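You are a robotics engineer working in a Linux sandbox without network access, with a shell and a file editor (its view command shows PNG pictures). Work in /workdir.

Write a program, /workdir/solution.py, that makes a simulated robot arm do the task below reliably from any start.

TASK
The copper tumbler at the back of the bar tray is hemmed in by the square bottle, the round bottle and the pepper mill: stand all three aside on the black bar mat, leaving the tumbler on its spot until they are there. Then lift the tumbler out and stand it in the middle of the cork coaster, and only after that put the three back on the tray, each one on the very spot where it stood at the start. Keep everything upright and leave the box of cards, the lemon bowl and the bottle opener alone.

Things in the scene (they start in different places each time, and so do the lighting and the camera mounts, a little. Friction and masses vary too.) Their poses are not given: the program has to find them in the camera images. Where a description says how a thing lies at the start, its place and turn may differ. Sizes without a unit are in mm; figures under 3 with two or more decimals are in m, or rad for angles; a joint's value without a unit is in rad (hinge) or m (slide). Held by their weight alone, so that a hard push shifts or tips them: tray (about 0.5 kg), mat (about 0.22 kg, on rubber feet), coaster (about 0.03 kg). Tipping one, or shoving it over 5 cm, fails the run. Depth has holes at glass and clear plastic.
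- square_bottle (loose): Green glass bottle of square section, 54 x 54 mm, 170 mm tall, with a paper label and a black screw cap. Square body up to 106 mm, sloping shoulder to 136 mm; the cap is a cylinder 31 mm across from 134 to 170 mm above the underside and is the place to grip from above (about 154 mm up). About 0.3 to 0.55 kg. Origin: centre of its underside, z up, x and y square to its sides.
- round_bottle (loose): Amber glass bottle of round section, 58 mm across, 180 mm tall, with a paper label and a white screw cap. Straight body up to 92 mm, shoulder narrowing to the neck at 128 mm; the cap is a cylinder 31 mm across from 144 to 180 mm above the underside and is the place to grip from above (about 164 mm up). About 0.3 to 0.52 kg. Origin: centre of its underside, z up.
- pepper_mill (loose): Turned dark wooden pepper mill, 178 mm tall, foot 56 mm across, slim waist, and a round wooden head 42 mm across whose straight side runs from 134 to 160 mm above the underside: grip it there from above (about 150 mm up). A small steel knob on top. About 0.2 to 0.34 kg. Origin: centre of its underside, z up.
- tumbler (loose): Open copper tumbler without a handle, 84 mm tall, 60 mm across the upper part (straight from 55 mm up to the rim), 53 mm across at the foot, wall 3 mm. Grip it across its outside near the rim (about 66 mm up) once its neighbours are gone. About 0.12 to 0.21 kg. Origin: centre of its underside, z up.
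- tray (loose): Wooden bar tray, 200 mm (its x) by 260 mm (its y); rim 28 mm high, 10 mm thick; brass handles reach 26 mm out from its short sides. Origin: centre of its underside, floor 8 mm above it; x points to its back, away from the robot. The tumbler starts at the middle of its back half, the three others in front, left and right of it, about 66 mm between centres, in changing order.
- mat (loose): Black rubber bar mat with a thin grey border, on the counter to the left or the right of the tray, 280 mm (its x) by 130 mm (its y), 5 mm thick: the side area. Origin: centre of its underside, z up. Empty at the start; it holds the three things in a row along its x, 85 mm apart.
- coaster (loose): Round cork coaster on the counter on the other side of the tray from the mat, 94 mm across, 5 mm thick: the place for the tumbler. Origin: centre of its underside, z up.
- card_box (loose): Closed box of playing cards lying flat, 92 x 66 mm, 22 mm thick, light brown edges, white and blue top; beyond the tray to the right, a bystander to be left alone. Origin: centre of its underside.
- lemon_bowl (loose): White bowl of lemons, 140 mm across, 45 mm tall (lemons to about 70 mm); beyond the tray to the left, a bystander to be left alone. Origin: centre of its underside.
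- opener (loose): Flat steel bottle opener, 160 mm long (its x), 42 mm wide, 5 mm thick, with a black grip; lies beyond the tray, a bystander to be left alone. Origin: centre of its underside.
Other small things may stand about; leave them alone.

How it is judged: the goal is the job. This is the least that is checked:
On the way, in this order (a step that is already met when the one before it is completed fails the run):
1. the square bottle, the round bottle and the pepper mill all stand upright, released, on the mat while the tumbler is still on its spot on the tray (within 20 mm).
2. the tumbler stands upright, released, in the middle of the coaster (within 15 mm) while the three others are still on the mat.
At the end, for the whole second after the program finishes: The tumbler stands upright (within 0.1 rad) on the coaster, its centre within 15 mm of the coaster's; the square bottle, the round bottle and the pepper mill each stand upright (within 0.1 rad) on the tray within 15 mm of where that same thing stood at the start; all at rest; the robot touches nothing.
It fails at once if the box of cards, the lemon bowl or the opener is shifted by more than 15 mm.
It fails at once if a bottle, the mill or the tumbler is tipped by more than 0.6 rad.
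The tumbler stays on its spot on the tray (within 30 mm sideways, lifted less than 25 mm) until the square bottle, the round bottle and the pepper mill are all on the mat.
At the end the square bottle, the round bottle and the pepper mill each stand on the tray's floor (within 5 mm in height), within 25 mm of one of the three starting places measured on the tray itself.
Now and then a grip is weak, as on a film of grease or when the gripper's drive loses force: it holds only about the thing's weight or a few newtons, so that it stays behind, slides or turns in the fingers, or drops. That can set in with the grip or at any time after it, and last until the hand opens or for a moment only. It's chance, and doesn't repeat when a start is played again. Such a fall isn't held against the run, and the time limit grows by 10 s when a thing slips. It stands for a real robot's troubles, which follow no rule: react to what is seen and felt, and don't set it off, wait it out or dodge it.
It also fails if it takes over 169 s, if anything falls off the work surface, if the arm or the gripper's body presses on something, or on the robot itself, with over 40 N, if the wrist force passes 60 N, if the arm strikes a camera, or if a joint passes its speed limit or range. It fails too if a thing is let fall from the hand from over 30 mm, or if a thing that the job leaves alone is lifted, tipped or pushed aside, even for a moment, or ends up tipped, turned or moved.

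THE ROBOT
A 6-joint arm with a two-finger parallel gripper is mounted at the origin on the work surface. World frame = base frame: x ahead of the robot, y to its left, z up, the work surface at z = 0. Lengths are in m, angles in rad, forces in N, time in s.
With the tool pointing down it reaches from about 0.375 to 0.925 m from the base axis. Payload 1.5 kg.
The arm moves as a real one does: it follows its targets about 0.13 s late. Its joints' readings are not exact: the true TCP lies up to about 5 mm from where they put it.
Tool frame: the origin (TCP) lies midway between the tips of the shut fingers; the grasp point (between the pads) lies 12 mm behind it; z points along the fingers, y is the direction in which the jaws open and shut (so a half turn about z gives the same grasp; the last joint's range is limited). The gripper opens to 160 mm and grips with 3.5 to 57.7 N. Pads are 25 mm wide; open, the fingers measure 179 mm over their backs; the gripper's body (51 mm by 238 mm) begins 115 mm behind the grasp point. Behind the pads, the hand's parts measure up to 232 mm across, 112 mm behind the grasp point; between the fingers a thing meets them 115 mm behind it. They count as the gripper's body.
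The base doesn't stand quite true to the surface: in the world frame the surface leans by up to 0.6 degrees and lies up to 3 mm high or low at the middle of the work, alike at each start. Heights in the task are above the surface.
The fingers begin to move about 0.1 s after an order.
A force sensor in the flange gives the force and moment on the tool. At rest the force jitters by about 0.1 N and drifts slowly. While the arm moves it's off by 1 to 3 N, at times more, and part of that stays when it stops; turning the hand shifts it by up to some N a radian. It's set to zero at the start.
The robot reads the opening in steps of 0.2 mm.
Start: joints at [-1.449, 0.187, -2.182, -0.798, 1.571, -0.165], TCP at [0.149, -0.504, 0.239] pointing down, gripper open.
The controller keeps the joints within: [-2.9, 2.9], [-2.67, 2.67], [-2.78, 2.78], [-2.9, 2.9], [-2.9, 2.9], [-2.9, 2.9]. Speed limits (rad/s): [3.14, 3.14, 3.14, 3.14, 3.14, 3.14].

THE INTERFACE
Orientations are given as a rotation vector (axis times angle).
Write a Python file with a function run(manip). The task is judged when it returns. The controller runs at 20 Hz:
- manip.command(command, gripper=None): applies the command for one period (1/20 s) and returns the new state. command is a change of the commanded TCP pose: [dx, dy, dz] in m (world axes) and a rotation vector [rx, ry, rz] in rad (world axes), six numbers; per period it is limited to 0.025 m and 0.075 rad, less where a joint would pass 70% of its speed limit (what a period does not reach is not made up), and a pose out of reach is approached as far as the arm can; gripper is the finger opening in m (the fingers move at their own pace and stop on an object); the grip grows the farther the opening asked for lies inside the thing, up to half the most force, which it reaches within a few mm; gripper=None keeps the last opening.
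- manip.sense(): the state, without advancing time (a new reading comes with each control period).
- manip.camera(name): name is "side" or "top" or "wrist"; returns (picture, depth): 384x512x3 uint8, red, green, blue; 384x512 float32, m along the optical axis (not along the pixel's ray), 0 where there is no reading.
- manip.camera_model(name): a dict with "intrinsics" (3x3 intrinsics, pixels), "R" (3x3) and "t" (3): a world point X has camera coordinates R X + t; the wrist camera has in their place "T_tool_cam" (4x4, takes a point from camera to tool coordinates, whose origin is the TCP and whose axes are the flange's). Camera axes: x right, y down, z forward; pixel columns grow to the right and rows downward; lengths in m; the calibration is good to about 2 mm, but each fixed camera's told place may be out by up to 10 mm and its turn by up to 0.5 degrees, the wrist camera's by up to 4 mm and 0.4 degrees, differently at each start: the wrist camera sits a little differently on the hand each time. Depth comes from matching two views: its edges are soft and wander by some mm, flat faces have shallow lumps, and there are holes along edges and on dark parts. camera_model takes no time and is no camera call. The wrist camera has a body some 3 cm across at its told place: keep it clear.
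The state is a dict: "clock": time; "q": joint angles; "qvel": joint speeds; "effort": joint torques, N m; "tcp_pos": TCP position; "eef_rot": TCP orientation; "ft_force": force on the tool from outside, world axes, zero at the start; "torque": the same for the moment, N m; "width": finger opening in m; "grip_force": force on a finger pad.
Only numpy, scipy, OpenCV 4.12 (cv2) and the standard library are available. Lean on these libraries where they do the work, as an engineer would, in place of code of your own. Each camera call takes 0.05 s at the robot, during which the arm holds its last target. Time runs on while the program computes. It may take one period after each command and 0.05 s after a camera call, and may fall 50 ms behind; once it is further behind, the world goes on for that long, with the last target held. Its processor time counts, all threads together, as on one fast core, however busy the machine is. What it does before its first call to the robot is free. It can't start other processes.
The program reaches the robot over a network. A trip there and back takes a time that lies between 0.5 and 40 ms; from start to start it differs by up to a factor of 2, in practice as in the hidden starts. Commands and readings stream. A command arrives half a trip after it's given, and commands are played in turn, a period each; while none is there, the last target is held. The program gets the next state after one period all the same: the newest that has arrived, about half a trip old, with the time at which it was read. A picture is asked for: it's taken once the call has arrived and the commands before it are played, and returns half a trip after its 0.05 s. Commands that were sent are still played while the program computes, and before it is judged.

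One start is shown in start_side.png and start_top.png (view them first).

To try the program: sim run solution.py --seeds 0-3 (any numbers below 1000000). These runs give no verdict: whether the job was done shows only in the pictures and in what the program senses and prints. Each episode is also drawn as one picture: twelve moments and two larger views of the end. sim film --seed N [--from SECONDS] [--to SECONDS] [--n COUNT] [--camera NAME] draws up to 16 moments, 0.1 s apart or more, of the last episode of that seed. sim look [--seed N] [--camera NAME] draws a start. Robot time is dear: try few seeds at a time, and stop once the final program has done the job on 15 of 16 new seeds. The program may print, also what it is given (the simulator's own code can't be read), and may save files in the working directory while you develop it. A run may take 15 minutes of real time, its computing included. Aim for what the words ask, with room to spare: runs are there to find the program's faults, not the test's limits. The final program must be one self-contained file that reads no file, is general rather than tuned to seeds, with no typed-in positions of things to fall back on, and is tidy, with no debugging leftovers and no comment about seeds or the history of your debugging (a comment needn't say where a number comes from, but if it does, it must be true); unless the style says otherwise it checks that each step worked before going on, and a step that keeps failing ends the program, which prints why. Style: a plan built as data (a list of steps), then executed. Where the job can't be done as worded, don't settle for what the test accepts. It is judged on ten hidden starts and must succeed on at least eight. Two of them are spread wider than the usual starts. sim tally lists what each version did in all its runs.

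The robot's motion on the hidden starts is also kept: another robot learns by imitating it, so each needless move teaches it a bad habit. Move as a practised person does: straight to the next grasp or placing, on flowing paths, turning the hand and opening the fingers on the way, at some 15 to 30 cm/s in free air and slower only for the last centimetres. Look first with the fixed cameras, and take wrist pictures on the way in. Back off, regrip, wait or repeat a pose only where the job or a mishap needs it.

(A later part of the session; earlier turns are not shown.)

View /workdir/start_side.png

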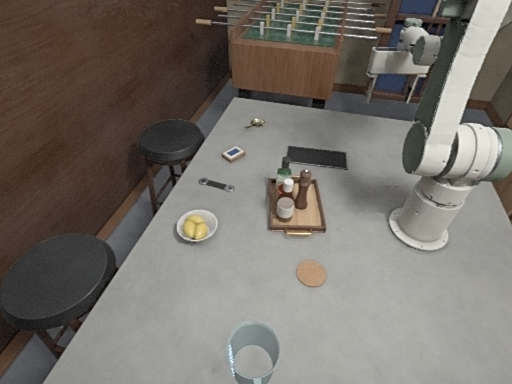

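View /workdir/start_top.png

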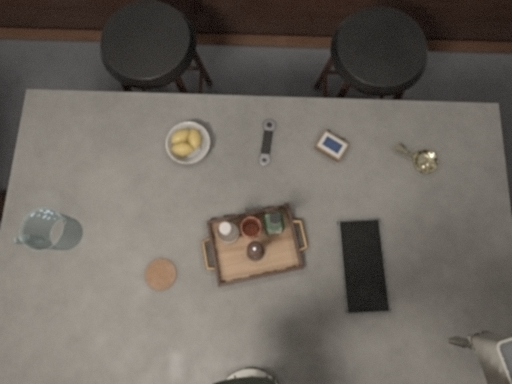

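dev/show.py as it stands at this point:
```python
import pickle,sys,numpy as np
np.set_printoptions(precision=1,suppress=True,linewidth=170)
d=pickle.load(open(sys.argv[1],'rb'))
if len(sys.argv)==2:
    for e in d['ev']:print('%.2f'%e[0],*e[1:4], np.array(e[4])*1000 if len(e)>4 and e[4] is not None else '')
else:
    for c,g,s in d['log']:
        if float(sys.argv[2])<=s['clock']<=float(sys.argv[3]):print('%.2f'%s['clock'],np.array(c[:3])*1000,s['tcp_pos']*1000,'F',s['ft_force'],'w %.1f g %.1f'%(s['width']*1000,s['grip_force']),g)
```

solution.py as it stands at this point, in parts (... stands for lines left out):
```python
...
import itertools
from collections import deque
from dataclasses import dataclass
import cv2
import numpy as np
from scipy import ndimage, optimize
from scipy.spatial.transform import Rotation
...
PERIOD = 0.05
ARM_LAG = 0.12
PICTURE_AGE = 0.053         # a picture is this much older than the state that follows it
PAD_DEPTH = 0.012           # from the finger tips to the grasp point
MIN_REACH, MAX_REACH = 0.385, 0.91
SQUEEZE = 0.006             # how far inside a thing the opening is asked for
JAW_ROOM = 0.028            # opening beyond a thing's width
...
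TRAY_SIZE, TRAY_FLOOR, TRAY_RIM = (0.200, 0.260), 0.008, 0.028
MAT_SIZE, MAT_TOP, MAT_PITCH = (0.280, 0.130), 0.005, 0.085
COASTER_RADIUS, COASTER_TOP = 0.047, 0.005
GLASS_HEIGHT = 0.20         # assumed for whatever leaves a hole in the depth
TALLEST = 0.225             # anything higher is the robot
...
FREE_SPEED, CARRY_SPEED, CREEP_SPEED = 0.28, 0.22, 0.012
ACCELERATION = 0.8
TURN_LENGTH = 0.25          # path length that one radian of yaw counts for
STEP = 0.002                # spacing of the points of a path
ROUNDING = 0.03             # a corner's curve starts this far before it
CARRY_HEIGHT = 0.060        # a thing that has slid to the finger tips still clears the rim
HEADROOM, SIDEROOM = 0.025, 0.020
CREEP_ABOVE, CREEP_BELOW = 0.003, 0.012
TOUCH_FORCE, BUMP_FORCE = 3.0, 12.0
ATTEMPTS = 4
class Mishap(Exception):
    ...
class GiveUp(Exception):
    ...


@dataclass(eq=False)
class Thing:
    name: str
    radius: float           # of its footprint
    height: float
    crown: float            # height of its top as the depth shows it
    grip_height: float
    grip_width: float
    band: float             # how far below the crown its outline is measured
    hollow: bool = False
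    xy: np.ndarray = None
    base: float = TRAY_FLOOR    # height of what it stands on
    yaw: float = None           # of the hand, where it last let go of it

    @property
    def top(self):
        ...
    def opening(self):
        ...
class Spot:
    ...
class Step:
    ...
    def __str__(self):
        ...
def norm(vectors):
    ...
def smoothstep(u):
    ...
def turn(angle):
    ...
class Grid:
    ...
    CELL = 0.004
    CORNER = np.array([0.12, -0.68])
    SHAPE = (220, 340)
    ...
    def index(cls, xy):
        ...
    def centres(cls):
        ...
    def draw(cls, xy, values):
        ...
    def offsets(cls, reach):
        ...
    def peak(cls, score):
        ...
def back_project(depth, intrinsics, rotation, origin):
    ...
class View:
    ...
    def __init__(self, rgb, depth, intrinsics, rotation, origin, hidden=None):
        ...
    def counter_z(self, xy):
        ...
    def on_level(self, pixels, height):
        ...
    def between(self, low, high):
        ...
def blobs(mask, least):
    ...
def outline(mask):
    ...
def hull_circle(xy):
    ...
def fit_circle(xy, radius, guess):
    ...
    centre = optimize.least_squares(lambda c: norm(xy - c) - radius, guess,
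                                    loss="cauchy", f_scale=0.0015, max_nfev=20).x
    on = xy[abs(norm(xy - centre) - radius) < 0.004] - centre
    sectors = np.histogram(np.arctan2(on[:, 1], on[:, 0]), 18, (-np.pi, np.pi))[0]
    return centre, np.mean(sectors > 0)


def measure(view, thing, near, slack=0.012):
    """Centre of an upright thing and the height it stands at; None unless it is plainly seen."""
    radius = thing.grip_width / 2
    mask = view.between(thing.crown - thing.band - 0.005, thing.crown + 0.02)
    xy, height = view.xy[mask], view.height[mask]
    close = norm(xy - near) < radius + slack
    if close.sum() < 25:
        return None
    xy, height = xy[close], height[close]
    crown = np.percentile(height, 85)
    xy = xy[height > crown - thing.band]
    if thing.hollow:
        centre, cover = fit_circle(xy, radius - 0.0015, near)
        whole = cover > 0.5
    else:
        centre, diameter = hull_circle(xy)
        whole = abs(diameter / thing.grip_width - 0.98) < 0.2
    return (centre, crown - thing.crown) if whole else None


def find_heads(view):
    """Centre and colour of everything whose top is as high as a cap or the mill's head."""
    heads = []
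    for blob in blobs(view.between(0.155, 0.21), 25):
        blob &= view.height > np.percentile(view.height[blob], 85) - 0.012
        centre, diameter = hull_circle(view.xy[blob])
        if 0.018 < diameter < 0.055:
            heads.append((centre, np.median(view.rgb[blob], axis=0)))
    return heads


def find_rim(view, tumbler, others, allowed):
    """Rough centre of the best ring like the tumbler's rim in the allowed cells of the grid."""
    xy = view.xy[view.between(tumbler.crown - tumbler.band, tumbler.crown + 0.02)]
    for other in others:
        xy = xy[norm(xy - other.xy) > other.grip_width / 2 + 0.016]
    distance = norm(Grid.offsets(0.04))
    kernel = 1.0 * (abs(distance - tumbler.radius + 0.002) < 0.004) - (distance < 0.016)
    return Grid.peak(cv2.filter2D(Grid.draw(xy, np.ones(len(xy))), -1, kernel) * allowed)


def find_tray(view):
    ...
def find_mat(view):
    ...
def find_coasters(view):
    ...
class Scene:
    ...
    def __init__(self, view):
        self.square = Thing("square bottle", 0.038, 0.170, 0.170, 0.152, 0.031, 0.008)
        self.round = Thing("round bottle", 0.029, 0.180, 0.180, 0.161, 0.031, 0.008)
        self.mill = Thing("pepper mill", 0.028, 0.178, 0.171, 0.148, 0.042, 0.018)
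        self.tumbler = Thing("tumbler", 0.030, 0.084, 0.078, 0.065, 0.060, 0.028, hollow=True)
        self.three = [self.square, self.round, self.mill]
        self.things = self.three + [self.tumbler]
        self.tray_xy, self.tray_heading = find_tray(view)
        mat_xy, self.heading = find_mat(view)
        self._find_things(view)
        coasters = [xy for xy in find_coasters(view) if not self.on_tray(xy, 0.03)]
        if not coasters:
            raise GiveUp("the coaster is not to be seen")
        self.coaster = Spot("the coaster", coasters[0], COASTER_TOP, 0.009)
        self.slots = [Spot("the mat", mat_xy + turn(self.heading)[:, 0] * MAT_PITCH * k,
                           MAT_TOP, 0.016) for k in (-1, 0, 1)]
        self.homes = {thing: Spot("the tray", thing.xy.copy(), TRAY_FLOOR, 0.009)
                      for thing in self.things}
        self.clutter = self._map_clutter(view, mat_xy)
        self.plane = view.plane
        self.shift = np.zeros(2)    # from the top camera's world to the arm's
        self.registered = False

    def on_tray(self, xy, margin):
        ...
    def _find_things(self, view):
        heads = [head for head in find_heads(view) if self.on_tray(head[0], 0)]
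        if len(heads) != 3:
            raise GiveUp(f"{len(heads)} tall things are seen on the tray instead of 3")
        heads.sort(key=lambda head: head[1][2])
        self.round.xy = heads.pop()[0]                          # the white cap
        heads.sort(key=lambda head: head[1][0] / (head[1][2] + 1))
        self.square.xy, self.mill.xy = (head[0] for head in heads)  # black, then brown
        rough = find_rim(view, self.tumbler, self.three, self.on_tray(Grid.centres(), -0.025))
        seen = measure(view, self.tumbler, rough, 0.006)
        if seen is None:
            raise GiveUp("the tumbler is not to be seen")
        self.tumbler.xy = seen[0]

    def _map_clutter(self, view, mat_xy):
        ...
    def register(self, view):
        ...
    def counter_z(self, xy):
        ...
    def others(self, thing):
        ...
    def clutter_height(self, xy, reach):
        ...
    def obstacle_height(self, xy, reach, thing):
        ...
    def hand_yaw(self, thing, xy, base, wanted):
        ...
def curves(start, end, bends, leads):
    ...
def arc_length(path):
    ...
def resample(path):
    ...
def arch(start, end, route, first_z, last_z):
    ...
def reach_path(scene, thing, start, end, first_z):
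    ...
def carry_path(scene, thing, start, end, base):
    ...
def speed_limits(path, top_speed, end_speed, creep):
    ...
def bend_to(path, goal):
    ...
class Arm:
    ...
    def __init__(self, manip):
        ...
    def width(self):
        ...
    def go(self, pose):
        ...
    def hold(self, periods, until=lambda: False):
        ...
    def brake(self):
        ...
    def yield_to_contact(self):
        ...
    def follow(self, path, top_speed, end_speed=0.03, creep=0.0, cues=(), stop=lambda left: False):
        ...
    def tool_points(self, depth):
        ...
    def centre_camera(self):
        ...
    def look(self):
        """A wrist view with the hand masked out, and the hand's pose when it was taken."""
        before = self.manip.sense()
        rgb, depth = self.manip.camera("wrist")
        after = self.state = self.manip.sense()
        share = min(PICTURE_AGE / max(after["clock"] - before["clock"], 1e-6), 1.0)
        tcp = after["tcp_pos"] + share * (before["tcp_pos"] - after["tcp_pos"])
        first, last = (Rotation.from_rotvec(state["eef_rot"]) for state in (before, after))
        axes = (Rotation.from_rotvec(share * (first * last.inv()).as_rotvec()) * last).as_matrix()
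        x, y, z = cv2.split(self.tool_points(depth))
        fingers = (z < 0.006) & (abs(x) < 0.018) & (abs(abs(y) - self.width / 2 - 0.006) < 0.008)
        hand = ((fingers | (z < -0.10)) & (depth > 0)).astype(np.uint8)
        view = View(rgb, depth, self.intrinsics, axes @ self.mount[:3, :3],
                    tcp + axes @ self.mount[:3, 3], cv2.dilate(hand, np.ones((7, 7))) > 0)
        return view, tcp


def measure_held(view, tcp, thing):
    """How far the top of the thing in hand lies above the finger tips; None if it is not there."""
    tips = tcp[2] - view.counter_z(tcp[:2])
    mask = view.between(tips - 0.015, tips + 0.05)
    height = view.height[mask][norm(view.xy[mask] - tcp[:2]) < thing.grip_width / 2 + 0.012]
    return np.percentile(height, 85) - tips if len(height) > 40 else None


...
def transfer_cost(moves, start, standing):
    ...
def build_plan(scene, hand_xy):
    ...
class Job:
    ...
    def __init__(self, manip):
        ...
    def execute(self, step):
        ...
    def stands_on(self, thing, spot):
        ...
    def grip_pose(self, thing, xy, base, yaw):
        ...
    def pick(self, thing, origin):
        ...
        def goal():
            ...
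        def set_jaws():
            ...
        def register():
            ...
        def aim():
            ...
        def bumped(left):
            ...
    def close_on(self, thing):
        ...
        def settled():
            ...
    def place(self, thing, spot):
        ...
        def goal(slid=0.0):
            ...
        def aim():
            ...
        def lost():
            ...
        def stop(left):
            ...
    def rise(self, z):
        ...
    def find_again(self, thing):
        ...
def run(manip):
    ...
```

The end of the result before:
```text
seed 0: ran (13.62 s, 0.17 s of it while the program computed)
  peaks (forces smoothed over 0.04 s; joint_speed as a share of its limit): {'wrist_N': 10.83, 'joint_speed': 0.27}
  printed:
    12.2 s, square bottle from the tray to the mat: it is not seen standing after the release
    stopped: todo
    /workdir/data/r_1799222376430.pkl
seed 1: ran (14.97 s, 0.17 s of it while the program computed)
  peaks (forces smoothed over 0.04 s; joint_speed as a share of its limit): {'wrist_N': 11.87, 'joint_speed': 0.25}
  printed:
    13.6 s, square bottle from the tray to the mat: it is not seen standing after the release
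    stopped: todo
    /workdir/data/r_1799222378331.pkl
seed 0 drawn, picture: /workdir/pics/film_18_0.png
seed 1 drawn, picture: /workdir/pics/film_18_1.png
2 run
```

```bash
cd /workdir; f=data/r_1799222376430.pkl; python3 dev/show.py $f; python3 dev/show.py $f 2.5 13; cat > dev/pics.py <<'E'
import pickle,sys,numpy as np,cv2
d=pickle.load(open(sys.argv[1],'rb'));out=[]
for i in map(int,sys.argv[2:]):
    n,(rgb,dep),b,a=d['pics'][i];print(i,n,a['clock'])
    h=cv2.applyColorMap(np.clip((dep-.1)/.35*255,0,255).astype('u1'),cv2.COLORMAP_TURBO);h[dep==0]=0
    out.append(np.vstack([rgb[...,::-1],h]))
cv2.imwrite('/workdir/pics/d.png',np.hstack(out))
E
python3 dev/pics.py $f 4 5 7 8
```

View /workdir/pics/d.png

```text
0.23 measure tumbler [-1.   0.6 -9.7] [531.  -43.4]
0.23 find_coasters [[0.4 0.3]] 
2.77 measure pepper mill [2.1 0.1 7.7] [ 496.9 -102.8]
5.14 measure_held pepper mill 1.3 
6.56 measure pepper mill [-2.2 -0.   8.2] [ 386.8 -306.3]
8.18 measure square bottle [-0.4  1.2  8.3] [462.9 -13.9]
10.84 measure_held square bottle 0.1 
12.21 measure square bottle None 
2.51 [7.3 9.1 0.1] [ 441.6 -168.9  227.3] F [-6.5 -3.1 -0.8] w 70.1 g 0.0 0.07
2.56 [7.3 9.1 0.1] [ 448.9 -160.6  227.5] F [-5.1 -2.3  0.3] w 70.1 g 0.0 0.07
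2.61 [6.9 8.6 0.1] [ 456.3 -151.7  227.7] F [-5.1 -2.6 -0.4] w 70.1 g 0.0 0.07
2.66 [ 5.8  7.2 -0.1] [ 463.6 -142.6  227.8] F [-5.2 -2.  -0.2] w 70.1 g 0.0 0.07
2.71 [ 4.7  5.8 -1.8] [ 470.6 -133.7  227.9] F [-4.9 -1.2 -1.1] w 70.1 g 0.0 0.07
2.83 [ 3.8  4.5 -3.7] [ 483.5 -117.5  226.7] F [-3.4  0.1  0.5] w 70.1 g 0.0 0.07
2.88 [ 3.   3.3 -5.5] [ 484.9 -115.2  225.4] F [-6.1 -3.2 -0.6] w 70.1 g 0.0 0.07
2.92 [ 2.2  2.2 -7.9] [ 488.1 -112.8  224. ] F [-4.7 -2.7  0.6] w 70.1 g 0.0 0.07
2.98 [  1.3   0.9 -10.7] [ 491.9 -110.2  220.8] F [-5.4 -2.   1.3] w 70.1 g 0.0 0.07
3.02 [  0.5   0.1 -11.9] [ 495.6 -108.2  215.1] F [-4.6 -2.9  2.5] w 70.1 g 0.0 0.07
3.08 [ 0.1  0.2 -9.6] [ 498.1 -106.9  206.7] F [-4.6 -1.2  2.4] w 70.1 g 0.0 0.07
3.12 [-0.2  0.4 -7.7] [ 498.7 -106.   195.4] F [-4.3 -2.5  0.1] w 70.1 g 0.0 0.07
3.17 [-0.3  0.4 -6. ] [ 497.4 -105.2  183.2] F [-5.7 -2.7 -1.5] w 70.1 g 0.0 0.07
3.23 [-0.   0.3 -4.7] [ 496.  -104.4  172.8] F [-5.4 -3.3 -0.8] w 70.1 g 0.0 0.07
3.27 [ 0.3  0.1 -3.7] [ 495.4 -104.   165. ] F [-5.5 -2.2 -0.7] w 70.1 g 0.0 0.07
3.33 [ 0.3  0.1 -2.9] [ 495.5 -103.7  159.4] F [-4.9 -3.  -1. ] w 70.1 g 0.0 0.07
3.38 [ 0.2  0.1 -2.3] [ 495.9 -103.6  155.3] F [-5.6 -2.8 -0.7] w 70.1 g 0.0 0.07
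3.42 [ 0.1  0.1 -1.8] [ 496.5 -103.6  152.2] F [-5.6 -2.7 -0.5] w 70.1 g 0.0 0.07
3.48 [ 0.   0.1 -0.5] [ 497.  -103.6  149.9] F [-5.5 -2.1 -0.2] w 70.1 g 0.0 0.07
3.52 [-0.1  0.1  0. ] [ 497.4 -103.5  148.3] F [-4.9 -2.1 -0.6] w 70.1 g 0.0 0.036000000000000004
3.58 [-0.1  0.1 -0. ] [ 497.4 -103.3  147.2] F [-5.6 -2.4 -0.7] w 70.1 g 0.0 0.036000000000000004
3.62 [-0.1  0.  -0. ] [ 497.4 -103.1  147. ] F [-5.5 -2.7 -0.9] w 66.7 g 0.0 0.036000000000000004
3.67 [-0.1  0.  -0. ] [ 497.7 -103.   147.3] F [-5.7 -2.3 -0.1] w 58.9 g 0.0 0.036000000000000004
3.73 [-0.1  0.  -0.1] [ 497.8 -102.9  147.4] F [-5.5 -2.5 -0.2] w 49.7 g 0.0 0.036000000000000004
3.77 [-0.2 -0.  -0.1] [ 497.5 -103.   147.3] F [-5.8 -3.8  0.2] w 41.2 g 13.1 0.036000000000000004
3.83 [0. 0. 0.] [ 497.4 -102.8  147.2] F [-5.4 -3.1  0.6] w 41.1 g 28.8 0.036000000000000004
3.88 [-0. -0.  2.] [ 497.3 -102.8  147.2] F [-5.2 -3.2  0.8] w 41.1 g 28.8 0.036000000000000004
3.92 [0. 0. 4.] [ 497.2 -102.8  147.3] F [-5.  -3.  -0.6] w 41.1 g 28.8 0.036000000000000004
3.98 [0. 0. 6.] [ 496.1 -102.2  147.3] F [-4.3 -2.9 -3.3] w 41.1 g 28.8 0.036000000000000004
4.03 [0. 0. 8.] [ 493.9 -101.2  148.3] F [-5.9 -1.5 -5. ] w 41.1 g 28.8 0.036000000000000004
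4.08 [-0.4 -0.7 10. ] [ 492.9 -100.9  152.2] F [-5.6 -2.5 -4.9] w 41.1 g 28.8 0.036000000000000004
4.12 [-1.2 -2.3  8.1] [ 493.3 -101.1  159.3] F [-5.  -3.7 -4.6] w 41.1 g 28.8 0.036000000000000004
4.17 [-2.  -3.7  6. ] [ 493.9 -101.3  168.4] F [-5.1 -2.6 -3.6] w 41.1 g 28.8 0.036000000000000004
4.22 [-2.8 -5.3  4.3] [ 494.6 -102.5  178.3] F [-4.2 -2.  -1.8] w 41.1 g 28.8 0.036000000000000004
4.28 [-3.8 -7.1  2.6] [ 494.5 -105.8  187. ] F [-4.1 -1.3 -0.7] w 41.1 g 28.8 0.036000000000000004
4.33 [-4.9 -9.2  0.8] [ 492.8 -110.2  193.3] F [-5.2 -1.1 -1.3] w 41.1 g 28.8 0.036000000000000004
4.38 [-5.2 -9.7 -0.1] [ 489.6 -116.   197.2] F [-5.1  0.4 -1.3] w 41.1 g 28.8 0.036000000000000004
4.42 [-5.2 -9.7 -0.1] [ 485.7 -124.2  199.2] F [-4.8 -1.1 -1.7] w 41.1 g 28.8 0.036000000000000004
4.47 [-5.2 -9.7 -0.1] [ 480.8 -133.6  199.8] F [-4.4 -1.3 -2.6] w 41.1 g 28.8 0.036000000000000004
4.53 [-5.2 -9.7 -0.1] [ 475.  -142.9  199.2] F [-4.4 -1.3 -2.6] w 41.1 g 28.8 0.036000000000000004
4.58 [-5.2 -9.7 -0.1] [ 469.  -152.3  198.2] F [-5.3 -1.8 -3.7] w 41.1 g 28.8 0.036000000000000004
4.62 [-5.2 -9.7 -0.1] [ 463.3 -161.8  197.6] F [-4.6 -2.8 -3.1] w 41.1 g 28.8 0.036000000000000004
4.67 [-5.2 -9.7 -0.1] [ 458.2 -171.6  197.4] F [-5.1 -2.6 -2.8] w 41.1 g 28.8 0.036000000000000004
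4.72 [-5.2 -9.7 -0.1] [ 453.1 -181.4  197.4] F [-5.2 -2.1 -3. ] w 41.1 g 28.8 0.036000000000000004
4.78 [-5.2 -9.7 -0.1] [ 448.1 -191.2  197.4] F [-5.6 -3.1 -2.4] w 41.1 g 28.8 0.036000000000000004
4.83 [-5.2 -9.7 -0.1] [ 442.9 -200.9  197.3] F [-4.8 -2.1 -3.4] w 41.1 g 28.8 0.036000000000000004
4.88 [-5.2 -9.7 -0.1] [ 437.7 -210.6  197.2] F [-5.  -2.4 -2.9] w 41.1 g 28.8 0.036000000000000004
4.92 [-5.2 -9.7 -0.1] [ 432.6 -220.2  197.1] F [-4.9 -1.6 -2.5] w 41.1 g 28.8 0.036000000000000004
4.97 [-5.2 -9.7 -0.1] [ 427.4 -229.9  197. ] F [-4.9 -2.7 -3.3] w 41.1 g 28.8 0.036000000000000004
5.03 [-5.2 -9.7 -0.1] [ 422.2 -239.6  197.1] F [-4.7 -2.6 -2.6] w 41.1 g 28.8 0.036000000000000004
5.08 [-5.2 -9.7 -0.1] [ 416.9 -249.1  197.1] F [-5.2 -3.1 -3.1] w 41.1 g 28.8 0.036000000000000004
5.19 [-5.  -9.4 -0.6] [ 405.  -270.6  196.7] F [-7.3 -7.4 -2.7] w 41.1 g 28.8 0.036000000000000004
5.24 [-3.8 -7.2 -2.4] [ 403.3 -274.5  196.8] F [-4.8 -1.9 -2.6] w 41.1 g 28.8 0.036000000000000004
5.29 [-2.9 -5.5 -4. ] [ 401.7 -278.8  196.4] F [-2.8  0.9 -2.6] w 41.1 g 28.8 0.036000000000000004
5.34 [-2.1 -4.  -5.8] [ 397.8 -287.6  195.6] F [-6.1 -3.1 -1. ] w 41.1 g 28.8 0.036000000000000004
5.39 [-1.3 -2.5 -7.7] [ 395.1 -294.9  193.3] F [-6.  -2.8 -1.8] w 41.1 g 28.8 0.036000000000000004
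5.44 [-0.5 -0.8 -7.1] [ 393.4 -300.5  189.1] F [-5.2 -3.2 -0.6] w 41.1 g 28.8 0.036000000000000004
5.49 [-0.  -0.1 -5.5] [ 391.5 -304.7  182.8] F [-5.7 -5.  -0.5] w 41.1 g 28.8 0.036000000000000004
5.54 [-0.   0.  -4.4] [ 389.8 -306.   174.8] F [-5.3 -3.4 -2.2] w 41.1 g 28.8 0.036000000000000004
5.59 [ 0.   0.  -3.4] [ 388.4 -305.6  167.1] F [-6.7 -2.2 -3.1] w 41.1 g 28.8 0.036000000000000004
5.64 [ 0.   0.  -2.7] [ 387.6 -305.2  161. ] F [-6.2 -2.4 -3.8] w 41.1 g 28.8 0.036000000000000004
5.69 [ 0.   0.  -2.1] [ 387.7 -305.1  156.7] F [-5.4 -2.5 -2.9] w 41.1 g 28.8 0.036000000000000004
5.74 [ 0.   0.  -1.7] [ 387.9 -305.4  153.8] F [-4.9 -2.4 -2.3] w 41.1 g 28.8 0.036000000000000004
5.79 [ 0.   0.  -1.3] [ 388.1 -305.7  151.7] F [-5.1 -2.8 -2.6] w 41.1 g 28.8 0.036000000000000004
5.84 [ 0.  0. -1.] [ 388.4 -305.9  150.2] F [-4.6 -2.5 -2.7] w 41.1 g 28.8 0.036000000000000004
5.89 [ 0.   0.  -0.8] [ 388.6 -306.   149.1] F [-5.  -2.9 -2.3] w 41.1 g 28.8 0.036000000000000004
5.94 [ 0.   0.  -0.7] [ 388.6 -306.1  148.1] F [-4.9 -2.8 -2.7] w 41.1 g 28.8 0.036000000000000004
5.99 [ 0.   0.  -0.6] [ 388.6 -306.1  147.3] F [-5.  -1.8 -2.4] w 41.1 g 28.8 0.036000000000000004
6.04 [ 0.   0.  -0.6] [ 388.6 -306.1  146.6] F [-5.2 -2.3 -2.3] w 41.1 g 28.8 0.036000000000000004
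6.09 [ 0.   0.  -0.6] [ 388.6 -306.1  145.9] F [-5.1 -2.  -3. ] w 41.1 g 28.8 0.036000000000000004
6.14 [ 0.   0.  -0.6] [ 388.6 -306.1  145.3] F [-5.3 -2.2 -2.5] w 41.1 g 28.8 0.036000000000000004
6.19 [ 0.   0.  -0.6] [ 388.6 -306.1  144.7] F [-5.1 -2.7 -2.5] w 41.1 g 28.8 0.036000000000000004
6.24 [ 0.   0.  -0.6] [ 389.  -306.2  144.5] F [-6.4 -1.5  1.9] w 40.9 g 28.8 0.036000000000000004
6.29 [ 0.7 -0.1  2.2] [ 389.6 -306.5  144.4] F [-7.7  0.4  8.7] w 40.9 g 28.9 0.07
6.34 [0. 0. 0.] [ 390.1 -306.6  144.5] F [-7.4  1.5 11.5] w 40.9 g 28.9 0.07
6.39 [0. 0. 0.] [ 389.1 -306.7  144. ] F [-5.4 -3.2 -0.1] w 44.2 g 0.0 0.07
6.44 [-0.1  0.1 -0.1] [ 388.5 -306.   143.6] F [-6.1 -2.3 -0.8] w 52.1 g 0.0 0.07
6.49 [ 0.2 -0.1  0.2] [ 388.7 -306.   143.9] F [-5.3 -2.3  0.1] w 61.3 g 0.0 0.07
6.61 [ 0.1 -0.1  2.1] [ 388.8 -306.1  144.1] F [-5.2 -2.1 -0.3] w 69.3 g 0.0 0.07
6.66 [ 0. -0.  4.] [ 388.7 -306.   144.1] F [-4.9 -2.2 -0.2] w 69.8 g 0.0 0.07
6.71 [ 0.1 -0.   6. ] [ 388.1 -305.4  144.6] F [-4.8 -2.1 -1.3] w 69.9 g 0.0 0.07
6.76 [ 0.2 -0.2  8.1] [ 387.7 -304.8  146.9] F [-6.  -2.3 -1.8] w 69.9 g 0.0 0.07
6.81 [ 0.3 -0.3 10. ] [ 387.6 -304.7  151.5] F [-5.2 -2.9 -2.1] w 70.1 g 0.0 0.07
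6.86 [ 0.2 -0.3 12. ] [ 387.8 -304.8  158.3] F [-5.1 -2.3 -0.9] w 70.1 g 0.0 0.07
6.91 [ 0.3  0.5 10.6] [ 388.  -304.9  167. ] F [-6.1 -1.8 -1.4] w 70.1 g 0.0 0.07
6.96 [0.8 2.3 8.2] [ 388.4 -305.3  177.9] F [-6.2 -2.8 -1.3] w 70.1 g 0.0 0.07
7.01 [1.1 4.  6.2] [ 389.6 -306.   190. ] F [-5.5 -3.5  0.4] w 70.1 g 0.0 0.07
7.06 [1.3 5.8 4.5] [ 391.2 -305.8  201.1] F [-5.7 -3.5  1.6] w 70.1 g 0.0 0.07
7.11 [1.7 7.8 2.8] [ 392.5 -303.4  209.6] F [-5.6 -3.3  1.5] w 70.1 g 0.0 0.059
7.16 [ 2.3 10.1  1. ] [ 393.6 -298.7  215.3] F [-4.9 -3.1  2. ] w 70.1 g 0.0 0.059
7.21 [ 2.9 12.1  0.1] [ 395.  -292.   219.1] F [-6.3 -3.7  0.2] w 66.7 g 0.0 0.059
7.26 [ 3.4 13.6  0. ] [ 397.4 -283.5  221.5] F [-5.8 -3.6  0.9] w 61.8 g 0.0 0.059
7.31 [ 3.4 13.6 -0.1] [ 399.8 -272.5  222. ] F [-5.2 -3.6  0.5] w 59.9 g 0.0 0.059
7.36 [ 3.4 13.6 -0.2] [ 402.3 -259.3  221.4] F [-5.3 -3.1  0.3] w 59.3 g 0.0 0.059
7.41 [ 3.5 13.6 -0.1] [ 405.1 -245.4  220.6] F [-5.9 -2.1 -0.1] w 59.2 g 0.0 0.059
7.46 [ 3.5 13.6  0.1] [ 408.1 -231.5  220. ] F [-5.8 -1.4 -0.1] w 59.0 g 0.0 0.059
7.51 [ 3.5 13.6  0.2] [ 411.5 -217.8  219.9] F [-5.8 -2.1 -0.8] w 59.0 g 0.0 0.059
7.56 [ 3.5 13.6  0.2] [ 415.  -204.3  219.9] F [-4.9 -2.3 -0.3] w 59.0 g 0.0 0.059
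7.61 [ 3.5 13.6  0.1] [ 418.5 -190.7  220. ] F [-5.9 -2.7 -0.8] w 59.0 g 0.0 0.059
7.66 [ 3.5 13.6  0.1] [ 422.  -177.1  220.2] F [-5.8 -2.9 -0.4] w 59.0 g 0.0 0.059
7.71 [ 3.5 13.6  0.1] [ 425.6 -163.6  220.4] F [-5.7 -2.  -0.5] w 59.0 g 0.0 0.059
7.76 [ 3.5 13.6  0.1] [ 429.1 -150.1  220.6] F [-5.6 -2.1  0.5] w 59.0 g 0.0 0.059
7.81 [ 3.5 13.6  0.1] [ 432.6 -136.5  220.7] F [-4.6 -2.4 -0.6] w 59.0 g 0.0 0.059
7.86 [ 3.5 13.6  0.1] [ 436.1 -123.   220.9] F [-4.5 -2.8  0.9] w 59.0 g 0.0 0.059
7.91 [ 3.5 13.6  0.1] [ 439.7 -109.5  221.1] F [-5.3 -1.5  0.5] w 59.0 g 0.0 0.059
7.96 [ 3.5 13.6  0. ] [443.  -95.9 221.1] F [-5.5 -2.9 -0.2] w 59.0 g 0.0 0.059
8.01 [ 3.2 12.3  0.1] [446.  -82.2 221.1] F [-6.  -3.  -0.7] w 59.0 g 0.0 0.059
8.06 [ 2.6 10.3 -0.5] [449.5 -68.7 221.3] F [-5.1 -2.1 -0.8] w 59.0 g 0.0 0.059
8.11 [ 2.1  8.  -2.4] [452.9 -56.  221.5] F [-5.2 -2.1  0.5] w 59.0 g 0.0 0.059
8.22 [ 1.6  6.2 -4.2] [458.4 -33.2 219.5] F [-4.9  0.9  0.5] w 59.0 g 0.0 0.059
8.28 [ 1.   4.6 -5.8] [458.9 -30.1 218.1] F [-6.4 -3.3 -0.2] w 59.0 g 0.0 0.059
8.32 [ 0.6  3.1 -8. ] [461.8 -26.6 216.9] F [-5.1 -4.1  2. ] w 59.0 g 0.0 0.059
8.38 [  0.    1.4 -10.5] [464.5 -23.  213.7] F [-5.5 -3.3  1.8] w 59.0 g 0.0 0.059
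8.43 [-0.4  0.3 -9.8] [465.7 -19.4 207.2] F [-4.8 -2.1  2. ] w 59.0 g 0.0 0.059
8.47 [-0.5  0.2 -7.7] [466.  -17.1 198.1] F [-5.3 -2.1  1.7] w 59.0 g 0.0 0.059
8.53 [-0.4  0.2 -6. ] [464.8 -15.9 187.4] F [-5.2 -1.3 -0.9] w 59.0 g 0.0 0.059
8.57 [-0.2  0.2 -4.7] [462.9 -15.2 177.2] F [-5.3 -2.8 -2.4] w 59.0 g 0.0 0.059
8.62 [ 0.2  0.2 -3.7] [461.6 -14.8 169.1] F [-5.8 -3.4 -1.9] w 59.0 g 0.0 0.059
8.68 [ 0.3  0.1 -2.9] [461.2 -14.7 163.2] F [-5.1 -3.  -1.2] w 59.0 g 0.0 0.059
8.72 [ 0.3  0.1 -2.3] [461.5 -14.6 158.9] F [-4.8 -2.4 -0.1] w 59.0 g 0.0 0.059
8.78 [ 0.2  0.1 -1.8] [462.  -14.6 155.7] F [-4.3 -2.6 -0.4] w 59.0 g 0.0 0.059
8.82 [ 0.1  0.1 -0.5] [462.6 -14.6 153.3] F [-5.4 -2.2 -0.9] w 59.0 g 0.0 0.059
8.88 [-0.   0.1  0. ] [463.  -14.4 151.5] F [-5.3 -2.4 -0.8] w 59.0 g 0.0 0.025
8.93 [-0.   0.1  0. ] [462.9 -14.2 150.3] F [-5.4 -2.7 -0. ] w 59.0 g 0.0 0.025
8.97 [-0.  0.  0.] [463. -14. 150.] F [-5.5 -3.3 -0.1] w 55.7 g 0.0 0.025
9.03 [-0.  -0.   0.1] [463.2 -13.8 150.3] F [-5.9 -3.1  0.3] w 47.9 g 0.0 0.025
9.07 [-0.1 -0.  -0. ] [463.4 -13.7 150.4] F [-5.7 -3.1  0.2] w 38.7 g 0.0 0.025
9.12 [-0.1 -0.  -0. ] [463.3 -14.2 150.4] F [-4.9 -5.6 -1.1] w 30.5 g 29.4 0.025
9.18 [0. 0. 0.] [463.2 -13.5 150.3] F [-5.1 -2.5  1. ] w 30.5 g 28.8 0.025
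9.22 [-0. -0.  2.] [463.1 -13.5 150.3] F [-5.3 -3.2  1.1] w 30.5 g 28.8 0.025
9.28 [0. 0. 4.] [463.1 -13.5 150.3] F [-4.3 -2.5  0.1] w 30.5 g 28.8 0.025
9.32 [0. 0. 6.] [461.7 -13.3 150.4] F [-3.3 -2.6 -4.6] w 30.5 g 28.8 0.025
9.38 [0. 0. 8.] [459.  -12.6 151.1] F [-5.7 -2.4 -7.1] w 30.5 g 28.8 0.025
9.43 [-0.5 -0.6 10. ] [457.3 -12.2 154.5] F [-6.9 -2.1 -6.8] w 30.5 g 28.8 0.025
9.47 [-1.6 -2.   8.1] [457.4 -12.3 161.3] F [-4.9 -3.2 -6.7] w 30.5 g 28.8 0.025
9.53 [-2.5 -3.4  6. ] [458.2 -12.4 170.5] F [-4.8 -1.5 -5.8] w 30.5 g 28.8 0.025
9.57 [-3.4 -4.9  4.3] [458.9 -13.4 180.6] F [-4.4 -0.9 -3.9] w 30.5 g 28.8 0.025
9.62 [-4.3 -6.7  2.7] [458.5 -16.1 189.4] F [-2.6 -1.  -2.5] w 30.5 g 28.8 0.025
9.68 [-5.3 -8.9  0.8] [456.3 -20.2 195.8] F [-3.6 -1.9 -2.1] w 30.5 g 28.8 0.025
9.72 [-5.1 -9.8 -0. ] [452.8 -25.7 199.8] F [-4.4 -0.6 -4. ] w 30.5 g 28.8 0.025
9.78 [ -4.3 -10.1  -0. ] [448.3 -33.3 202. ] F [-4.2 -1.2 -3.5] w 30.5 g 28.8 0.025
9.82 [ -3.4 -10.4  -0. ] [443.1 -42.3 202.5] F [-4.4 -1.7 -3.9] w 30.5 g 28.8 0.025
9.88 [ -2.5 -10.7  -0. ] [437.5 -51.8 201.8] F [-6.1 -1.8 -4.2] w 30.5 g 28.8 0.025
9.93 [ -1.6 -10.9  -0. ] [432.8 -61.7 201.1] F [-6.3 -1.5 -5.5] w 30.5 g 28.8 0.025
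9.97 [ -0.7 -11.   -0. ] [429.5 -72.1 200.7] F [-7.3 -1.4 -5. ] w 30.5 g 28.8 0.025
10.03 [  0.1 -11.   -0. ] [427.3 -82.9 200.7] F [-5.9 -0.4 -6.3] w 30.5 g 28.8 0.025
10.07 [  0.8 -11.   -0. ] [425.9 -93.8 200.7] F [-6.1 -1.2 -4.9] w 30.5 g 28.8 0.025
10.12 [  1.5 -10.9  -0. ] [ 425.3 -104.5  200.7] F [-5.4 -0.9 -5.2] w 30.5 g 28.8 0.025
10.18 [  2.1 -10.8  -0. ] [ 425.6 -115.5  200.6] F [-6.2 -2.  -4.9] w 30.5 g 28.8 0.025
10.22 [  2.5 -10.7  -0. ] [ 426.8 -126.4  200.6] F [-6.8 -1.4 -4.3] w 30.5 g 28.8 0.025
10.28 [  2.9 -10.6  -0. ] [ 428.6 -137.3  200.6] F [-6.4 -3.  -4.6] w 30.5 g 28.8 0.025
10.32 [  3.2 -10.5  -0. ] [ 430.9 -148.   200.5] F [-5.2 -2.  -4.4] w 30.5 g 28.8 0.025
10.38 [  3.4 -10.5  -0. ] [ 433.5 -158.6  200.4] F [-5.5 -2.1 -5.2] w 30.5 g 28.8 0.025
10.43 [  3.5 -10.4  -0. ] [ 436.5 -169.2  200.2] F [-5.1 -1.9 -4.4] w 30.5 g 28.8 0.025
10.47 [  3.6 -10.4  -0. ] [ 439.8 -179.6  200.1] F [-5.  -1.9 -4.2] w 30.5 g 28.8 0.025
10.53 [  3.5 -10.4  -0. ] [ 443.2 -190.   200. ] F [-5.7 -2.7 -4. ] w 30.5 g 28.8 0.025
10.57 [  3.4 -10.5  -0. ] [ 446.7 -200.4  199.8] F [-5.7 -2.4 -4.1] w 30.5 g 28.8 0.025
10.62 [  3.3 -10.5  -0. ] [ 450.3 -210.8  199.7] F [-4.6 -2.8 -4.3] w 30.5 g 28.8 0.025
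10.68 [  3.  -10.6  -0. ] [ 453.8 -221.1  199.5] F [-5.3 -2.5 -3.8] w 30.5 g 28.8 0.025
10.72 [  2.7 -10.7  -0. ] [ 457.1 -231.5  199.4] F [-4.6 -2.4 -4.5] w 30.5 g 28.8 0.025
10.78 [  2.2 -10.8  -0.1] [ 460.3 -242.   199.2] F [-6.1 -2.8 -3.9] w 30.5 g 28.8 0.025
10.89 [ 1.7 -9.6 -1.2] [ 466.1 -266.   199.1] F [-3.4 -6.8 -5. ] w 30.5 g 28.9 0.025
10.94 [ 1.1 -7.3 -3. ] [ 467.2 -271.3  199.4] F [-5.9 -3.9 -4.1] w 30.5 g 28.9 0.025
10.99 [ 0.7 -5.4 -4.6] [ 469.1 -274.8  198.6] F [-5.1  1.4 -4.2] w 30.5 g 28.8 0.025
11.04 [ 0.4 -3.9 -6.4] [ 470.3 -282.1  196.9] F [-4.3 -2.5 -3.7] w 30.5 g 28.8 0.025
11.09 [ 0.2 -2.1 -8.2] [ 471.4 -290.5  194.4] F [-5.6 -4.7 -2.7] w 30.5 g 28.9 0.025
11.14 [ 0.  -0.4 -6.2] [ 472.6 -296.5  189.7] F [-6.1 -4.4 -2.1] w 30.5 g 28.9 0.025
11.19 [ 0. -0. -5.] [ 473.3 -299.5  182.7] F [-5.1 -3.1 -3.9] w 30.5 g 28.9 0.025
11.24 [ 0.   0.  -3.9] [ 472.6 -300.7  174.8] F [-5.2 -3.2 -5.2] w 30.5 g 28.9 0.025
11.29 [ 0.   0.  -3.1] [ 471.5 -300.6  167.7] F [-6.6 -3.6 -5.7] w 30.5 g 28.8 0.025
11.34 [ 0.   0.  -2.4] [ 471.2 -299.9  162.3] F [-6.  -1.5 -6.2] w 30.5 g 28.8 0.025
11.39 [ 0.   0.  -1.9] [ 471.4 -299.9  158.8] F [-5.2 -1.9 -5.4] w 30.5 g 28.8 0.025
11.44 [ 0.   0.  -1.5] [ 471.9 -300.6  156.8] F [-5.5 -3.  -5.6] w 30.5 g 28.8 0.025
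11.49 [ 0.   0.  -1.2] [ 472.6 -301.2  155.6] F [-5.6 -2.4 -5.1] w 30.5 g 28.8 0.025
11.54 [ 0.   0.  -0.9] [ 473.1 -301.5  154.5] F [-4.7 -2.4 -4.5] w 30.5 g 28.8 0.025
11.59 [ 0.   0.  -0.8] [ 473.2 -301.6  153.4] F [-5.2 -2.  -3.9] w 30.5 g 28.8 0.025
11.64 [ 0.   0.  -0.7] [ 473.1 -301.7  152.4] F [-5.9 -2.7 -3.6] w 30.5 g 28.8 0.025
11.69 [ 0.   0.  -0.6] [ 473.2 -301.6  151.5] F [-5.4 -2.7 -4. ] w 30.5 g 28.8 0.025
11.74 [ 0.   0.  -0.6] [ 473.2 -301.5  150.8] F [-4.8 -3.  -4.4] w 30.5 g 28.8 0.025
11.79 [ 0.   0.  -0.6] [ 473.2 -301.6  150.2] F [-4.9 -2.5 -4.7] w 30.5 g 28.8 0.025
11.84 [ 0.   0.  -0.6] [ 473.2 -301.7  149.5] F [-5.2 -2.8 -4.5] w 30.5 g 28.8 0.025
11.89 [ 0.   0.  -0.6] [ 473.4 -301.7  149. ] F [-5.7 -1.5  0.5] w 30.5 g 28.8 0.025
11.94 [0.1 0.4 1.6] [ 474.  -302.   149.1] F [-6.2 -0.1  3.2] w 30.5 g 28.9 0.059
11.99 [0. 0. 0.] [ 474.4 -302.2  149.2] F [-6.9  0.1  5.3] w 30.5 g 28.9 0.059
12.04 [0. 0. 0.] [ 474.  -302.5  149.1] F [-5.8 -2.8 -0.4] w 33.8 g 0.0 0.059
12.09 [-0.2  0.1 -0.1] [ 473.7 -302.5  149. ] F [-5.3 -2.6 -0.1] w 41.5 g 0.0 0.059
12.14 [-0.   0.1  0. ] [ 473.8 -302.2  149.1] F [-5.  -2.4  0. ] w 50.7 g 0.0 0.059
4 wrist 5.1417
5 wrist 6.5583
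7 wrist 10.8417
8 wrist 12.2083
```

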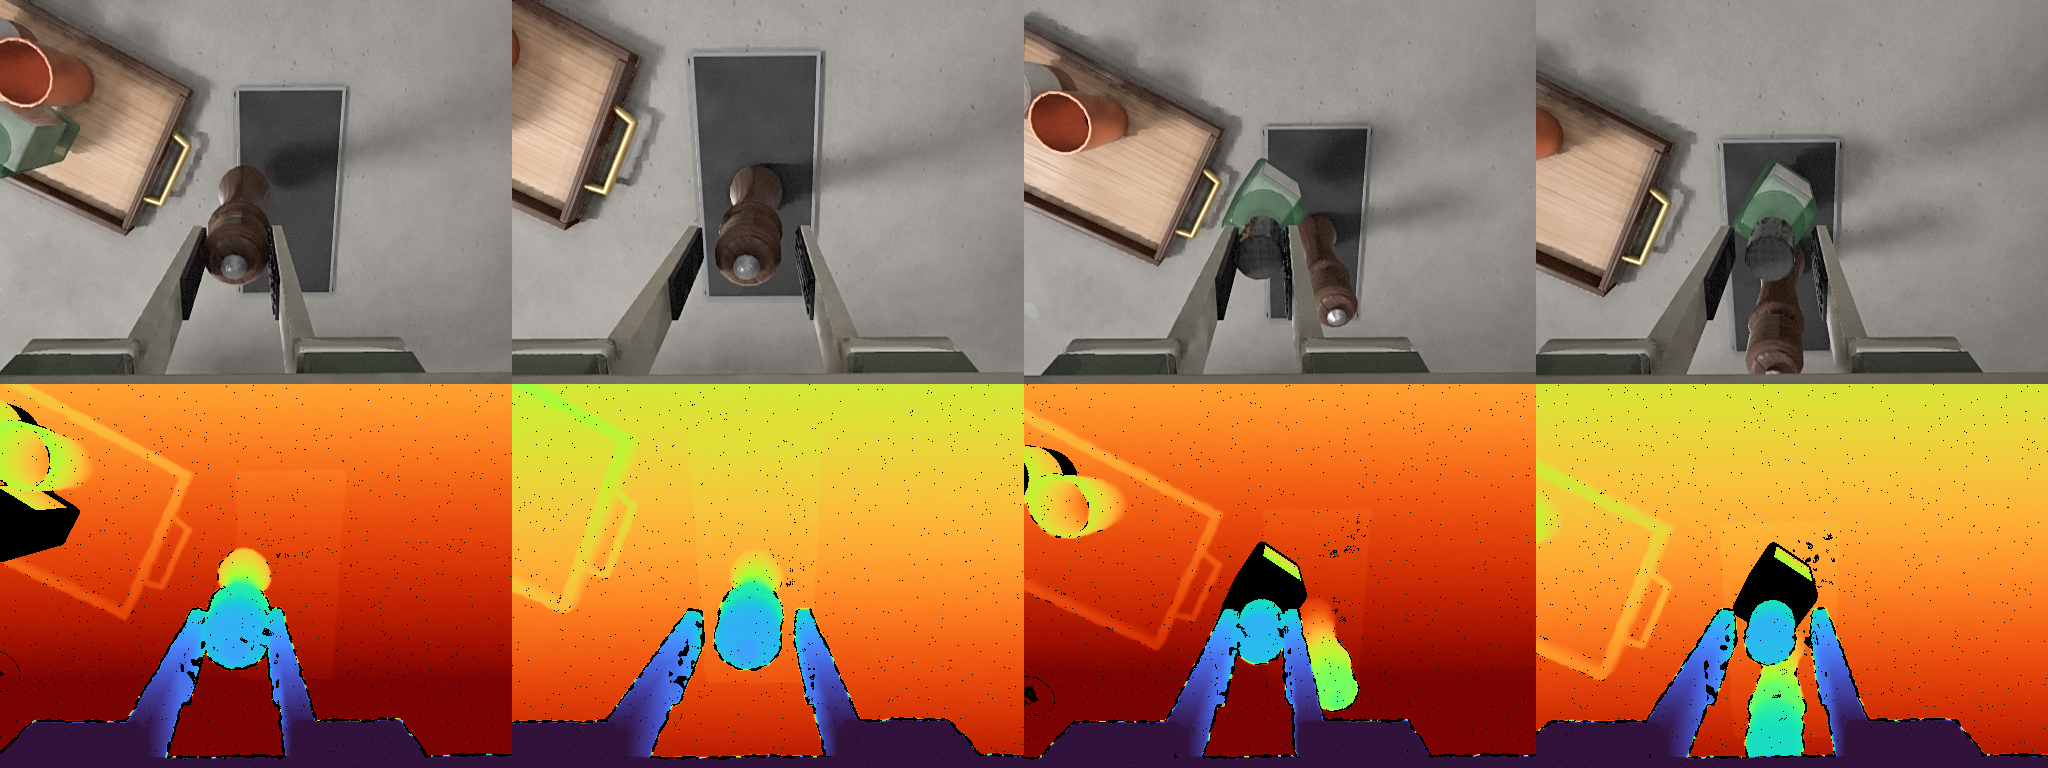

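```bash
cd /workdir; python3 - <<'E'
s=open('/workdir/solution.py').read()
def rep(a,b):
    global s
    assert s.count(a)==1,a
    s=s.replace(a,b)
def span(a,b,c):
    global s
    i=s.index(a);j=s.index(b,i);s=s[:i]+c+s[j:]
rep("""        fingers = (z < 0.006) & (abs(x) < 0.018) & (abs(abs(y) - self.width / 2 - 0.006) < 0.008)
""","""        width = after["width"] + share * (before["width"] - after["width"])
        fingers = (z < 0.012) & (abs(x) < 0.02) & (abs(abs(y) - width / 2 - 0.007) < 0.010)
""")
span("def measure(view","def find_heads",'''def measure(view, thing, near, level=0.0, slack=0.012):
    """Centre of an upright thing and the height of its underside, which is about level.

    None unless it is plainly seen.
    """
    radius = thing.grip_width / 2
    mask = view.between(level + thing.height - 0.045, level + thing.height + 0.02)
    xy, height = view.xy[mask], view.height[mask]
    close = norm(xy - near) < radius + slack
    if close.sum() < 25:
        return None
    xy, height = xy[close], height[close]
    top = np.percentile(height, 98)
    xy = xy[height > top - thing.band]
    if thing.hollow:
        centre, cover = fit_circle(xy, radius - 0.0015, near)
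        whole = cover > 0.5
    else:
        centre, diameter = hull_circle(xy)
        whole = abs(diameter / thing.grip_width - 0.98) < 0.2
    return (centre, top - thing.height) if whole else None


''')
rep("    crown: float            # height of its top as the depth shows it\n","")
rep("below the crown","below its top")
rep("0.038, 0.170, 0.170,","0.038, 0.170,");rep("0.029, 0.180, 0.180,","0.029, 0.180,")
rep("0.178, 0.171, 0.148, 0.042, 0.018","0.178, 0.148, 0.042, 0.024");rep("0.084, 0.078, 0.065, 0.060, 0.028","0.084, 0.065, 0.060, 0.030")
rep("view.between(tumbler.crown - tumbler.band, tumbler.crown + 0.02)","view.between(tumbler.height - 0.034, tumbler.height + 0.014)")
rep("measure(view, self.tumbler, rough, 0.006)","measure(view, self.tumbler, rough, slack=0.006)")
span("def measure_held","# -------","")
open('/workdir/solution.py','w').write(s)
E
cat > dev/t6.py <<'E'
import pickle,glob,sys,time
sys.path.insert(0,'/workdir')
from solution import *
np.set_printoptions(precision=1,suppress=True,linewidth=170)
class M:
    def sense(s):return s.s[s.i]
    def camera(s,n):s.i=1;return s.im
    def camera_model(s,n):return s.wm
for f in sys.argv[1:]:
    d=pickle.load(open(f,'rb'));m=d['m']['top'];R=m['R'].T
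    sc=Scene(View(*d['pics'][0][1],m['intrinsics'],R,-R@m['t']));k=M();k.wm=d['m']['wrist'];a=None
    for n,im,b,s in d['pics']:
        if n!='wrist':continue
        k.s,k.im,k.i=(b,s),im,0
        if a is None:a=Arm(k);a.centre_camera();continue
        v,tcp=a.look()
        if not sc.registered:sc.register(v)
        held=s['grip_force']>1;tips=tcp[2]-v.counter_z(tcp[:2]);o=[]
        for t in sc.things:
            lv=tips+.012-t.grip_height if held else 0
            r=measure(v,t,tcp[:2] if held or tips<.16 else t.xy,lv)
            o.append(None if r is None else np.r_[r[0]-(tcp[:2] if held or tips<.16 else t.xy),r[1]-lv]*1000)
        print('%.1f'%s['clock'],held,'w%.0f'%(s['width']*1000),*o)
E
python3 dev/t6.py data/r_*.pkl; python3 dev/t5.py; python3 dev/off.py | cut -c1-60
```

```text
2.3 False w70 [-0.9 -1.2  8.8] None [1.9 0.8 7.9] [-0.5  0.6  7.9]
2.8 False w70 [-0.4  1.1  9. ] [-0.3  2.1  9.1] [ 2.6 -0.2  7.8] [0.1 0.6 7. ]
5.1 True w41 None None [-2.6 -0.3 -0.4] None
6.6 False w68 None None [-2.8 -0.1  5.3] [-11.8   1.2  18. ]
8.2 False w59 [-0.4  1.3  9. ] [-0.5  1.8  9.2] None [-0.2  2.   6.5]
10.8 True w31 [-1.  -0.7  0.5] [-1.  -0.7 -0.5] None None
12.2 False w57 [-2.   1.   6.3] [-2.   1.  -3.7] [-6.2  1.1 -1.7] None
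2.8 False w70 [-0.6 -0.3  8.8] None [1.6 0.1 7.6] [-0.4 -3.   7.5]
3.2 False w70 None [-0.5 -1.   8.9] [ 0.8 -2.7  7.9] [-0.6 -4.6  6.9]
6.0 True w41 None None [-0.8 -0.1 -0.9] None
7.4 False w68 None None [-2.4  1.2  5.3] [-11.7   4.3  18. ]
9.2 False w59 [-0.8 -3.4  9.1] [-0.5 -1.   8.9] None [-0.9 -4.2  7. ]
12.1 True w31 [-1.1 -0.1  0.8] [-1.1 -0.1 -0.2] None None
13.6 False w57 [-2.7  1.9  6.2] [-2.7  1.9 -3.8] [-6.4  3.  -1.8] None
[-5.5  1.4]
hover30 [ 0.8 -1.3  9. ] [-0.7 -0.4  9.3] [ 1.7 -0.7  7.7] [-0.2  1.   4.1] [array([ 2.2, -2.2])] 0.005 0.008 0.007
hover25 [-0.3 -1.6  8.9] [-0.7 -0.9  9.1] [ 1.6 -1.3  7.9] [-0.2  0.7  6. ] [array([ 2.1, -3.3])] 0.004 0.004 0.007
hover25 None [-0.5 -0.8  9.1] [ 1.3 -2.3  7.8] [ 0.  -1.1  6.3] [] 0.003 0.004 0.008
hover25 [-0.7 -1.6  8.7] [-0.5 -0.9  9. ] [ 1.2 -2.3  7.5] [0.4 0.4 5.7] [array([ 2.4, -2.6]), array([ 332.2, -542.2])] 0.003 0.004 0.009
hover22 [-1.3 -1.8  8.9] [-1. -1.  9.] [ 0.8 -2.5  7.5] [-0.3  0.2  6.3] [array([ 2.6, -2.8]), array([ 331.2, -542. ])] 0.004 0.005 0.010
hover25r [-1.3 -3.1  9. ] [ 0.3 -2.9  9.1] [ 1.  -5.9  7.5] [-0.  -1.7  6.1] [] 0.004 0.005 0.004
hover25r [ 2.8 -0.7  9. ] [ 1.8 -0.3  9.1] [ 4.  -1.1  7.8] [2.6 0.1 5.8] [] 0.004 0.006 0.005
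narrow None [-0.2 -1.3  9. ] [ 1.4 -2.1  7.5] [0.3 0.5 6. ] [array([ 2.4, -2.6])] 0.004 0.004 0.009
[  7.7 -10.8]
hover30 [-0.5 -0.2  9.2] [0.6 0.3 9.2] [ 1.4 -0.4  7.7] [-1.1 -1.1  4.8] [array([ 1.3, -2.2])] 0.006 0.007 0.007
hover25 [-0.6 -1.1  9.1] [0.4 0.  9.1] [ 1.5 -0.4  8. ] [-0.8 -1.7  5.9] [array([ 1.5, -2.7])] 0.004 0.004 0.006
hover25 [-1.3 -1.2  9.1] [0.1 0.1 8.9] [ 1.9 -1.2  7.8] [ 0.3 -2.3  6.3] [array([ 1.9, -3.1])] 0.004 0.005 0.008
hover25 [-1.1 -0.7  8.8] [0.1 0.4 9.2] [ 1.3 -0.5  7.6] [-0.4  0.3  6.1] [array([ 1.6, -1.4])] 0.004 0.004 0.011
hover22 [-1.2 -1.3  8.8] [0.1 0.1 9. ] [ 1.2 -0.8  7.7] [-0.4 -0.5  6.4] [array([ 1.5, -1.8])] 0.004 0.004 0.010
hover25r [ 0.3 -2.1  8.9] [ 1.2 -0.6  9. ] None [ 0.8 -0.8  6.3] [array([ 3.3, -4.2])] 0.004 0.004 0.007
hover25r [0.1 0.8 9.2] [1.2 1.5 9.1] [2.2 0.8 7.9] [-1.5  0.8  5.9] [] 0.004 0.004 0.006
narrow [-0.3 -0.8  9.1] [0.1 0.1 9.1] [ 1.2 -0.5  7.5] [-0.5  0.2  6. ] [array([ 1.2, -1.8])] 0.005 0.004 0.010
0.20 0.00 0.020 ['pep 239/52', 'squ 217/52', 'rou 226/109', 
0.19 0.00 0.018 ['pep 239/52', 'squ 208/52', 'rou 218/109', 
0.19 0.00 0.018 ['rou 239/52', 'pep 233/53', 'squ 226/52', '
0.19 0.00 0.019 ['pep 239/52', 'squ 209/52', 'rou 219/52', '
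0.19 0.00 0.018 ['rou 239/52', 'pep 215/53', 'squ 207/109', 
0.19 0.00 0.017 ['squ 239/54', 'rou 230/54', 'pep 229/54', '
0.19 0.00 0.018 ['rou 239/53', 'squ 223/53', 'pep 224/109', 
0.19 0.00 0.019 ['squ 239/52', 'pep 224/52', 'rou 227/52', '
0.19 0.00 0.018 ['rou 239/52', 'squ 225/52', 'pep 227/52', '
0.19 0.00 0.017 ['rou 239/52', 'squ 219/52', 'pep 222/52', '
0.18 0.00 0.018 ['squ 239/52', 'rou 219/53', 'pep 218/53', '
0.18 0.00 0.017 ['rou 239/52', 'pep 225/52', 'squ 219/52', '
0.18 0.00 0.018 ['rou 239/52', 'pep 223/52', 'squ 217/109', 
0.19 0.00 0.018 ['rou 239/52', 'squ 226/52', 'pep 228/52', '
```

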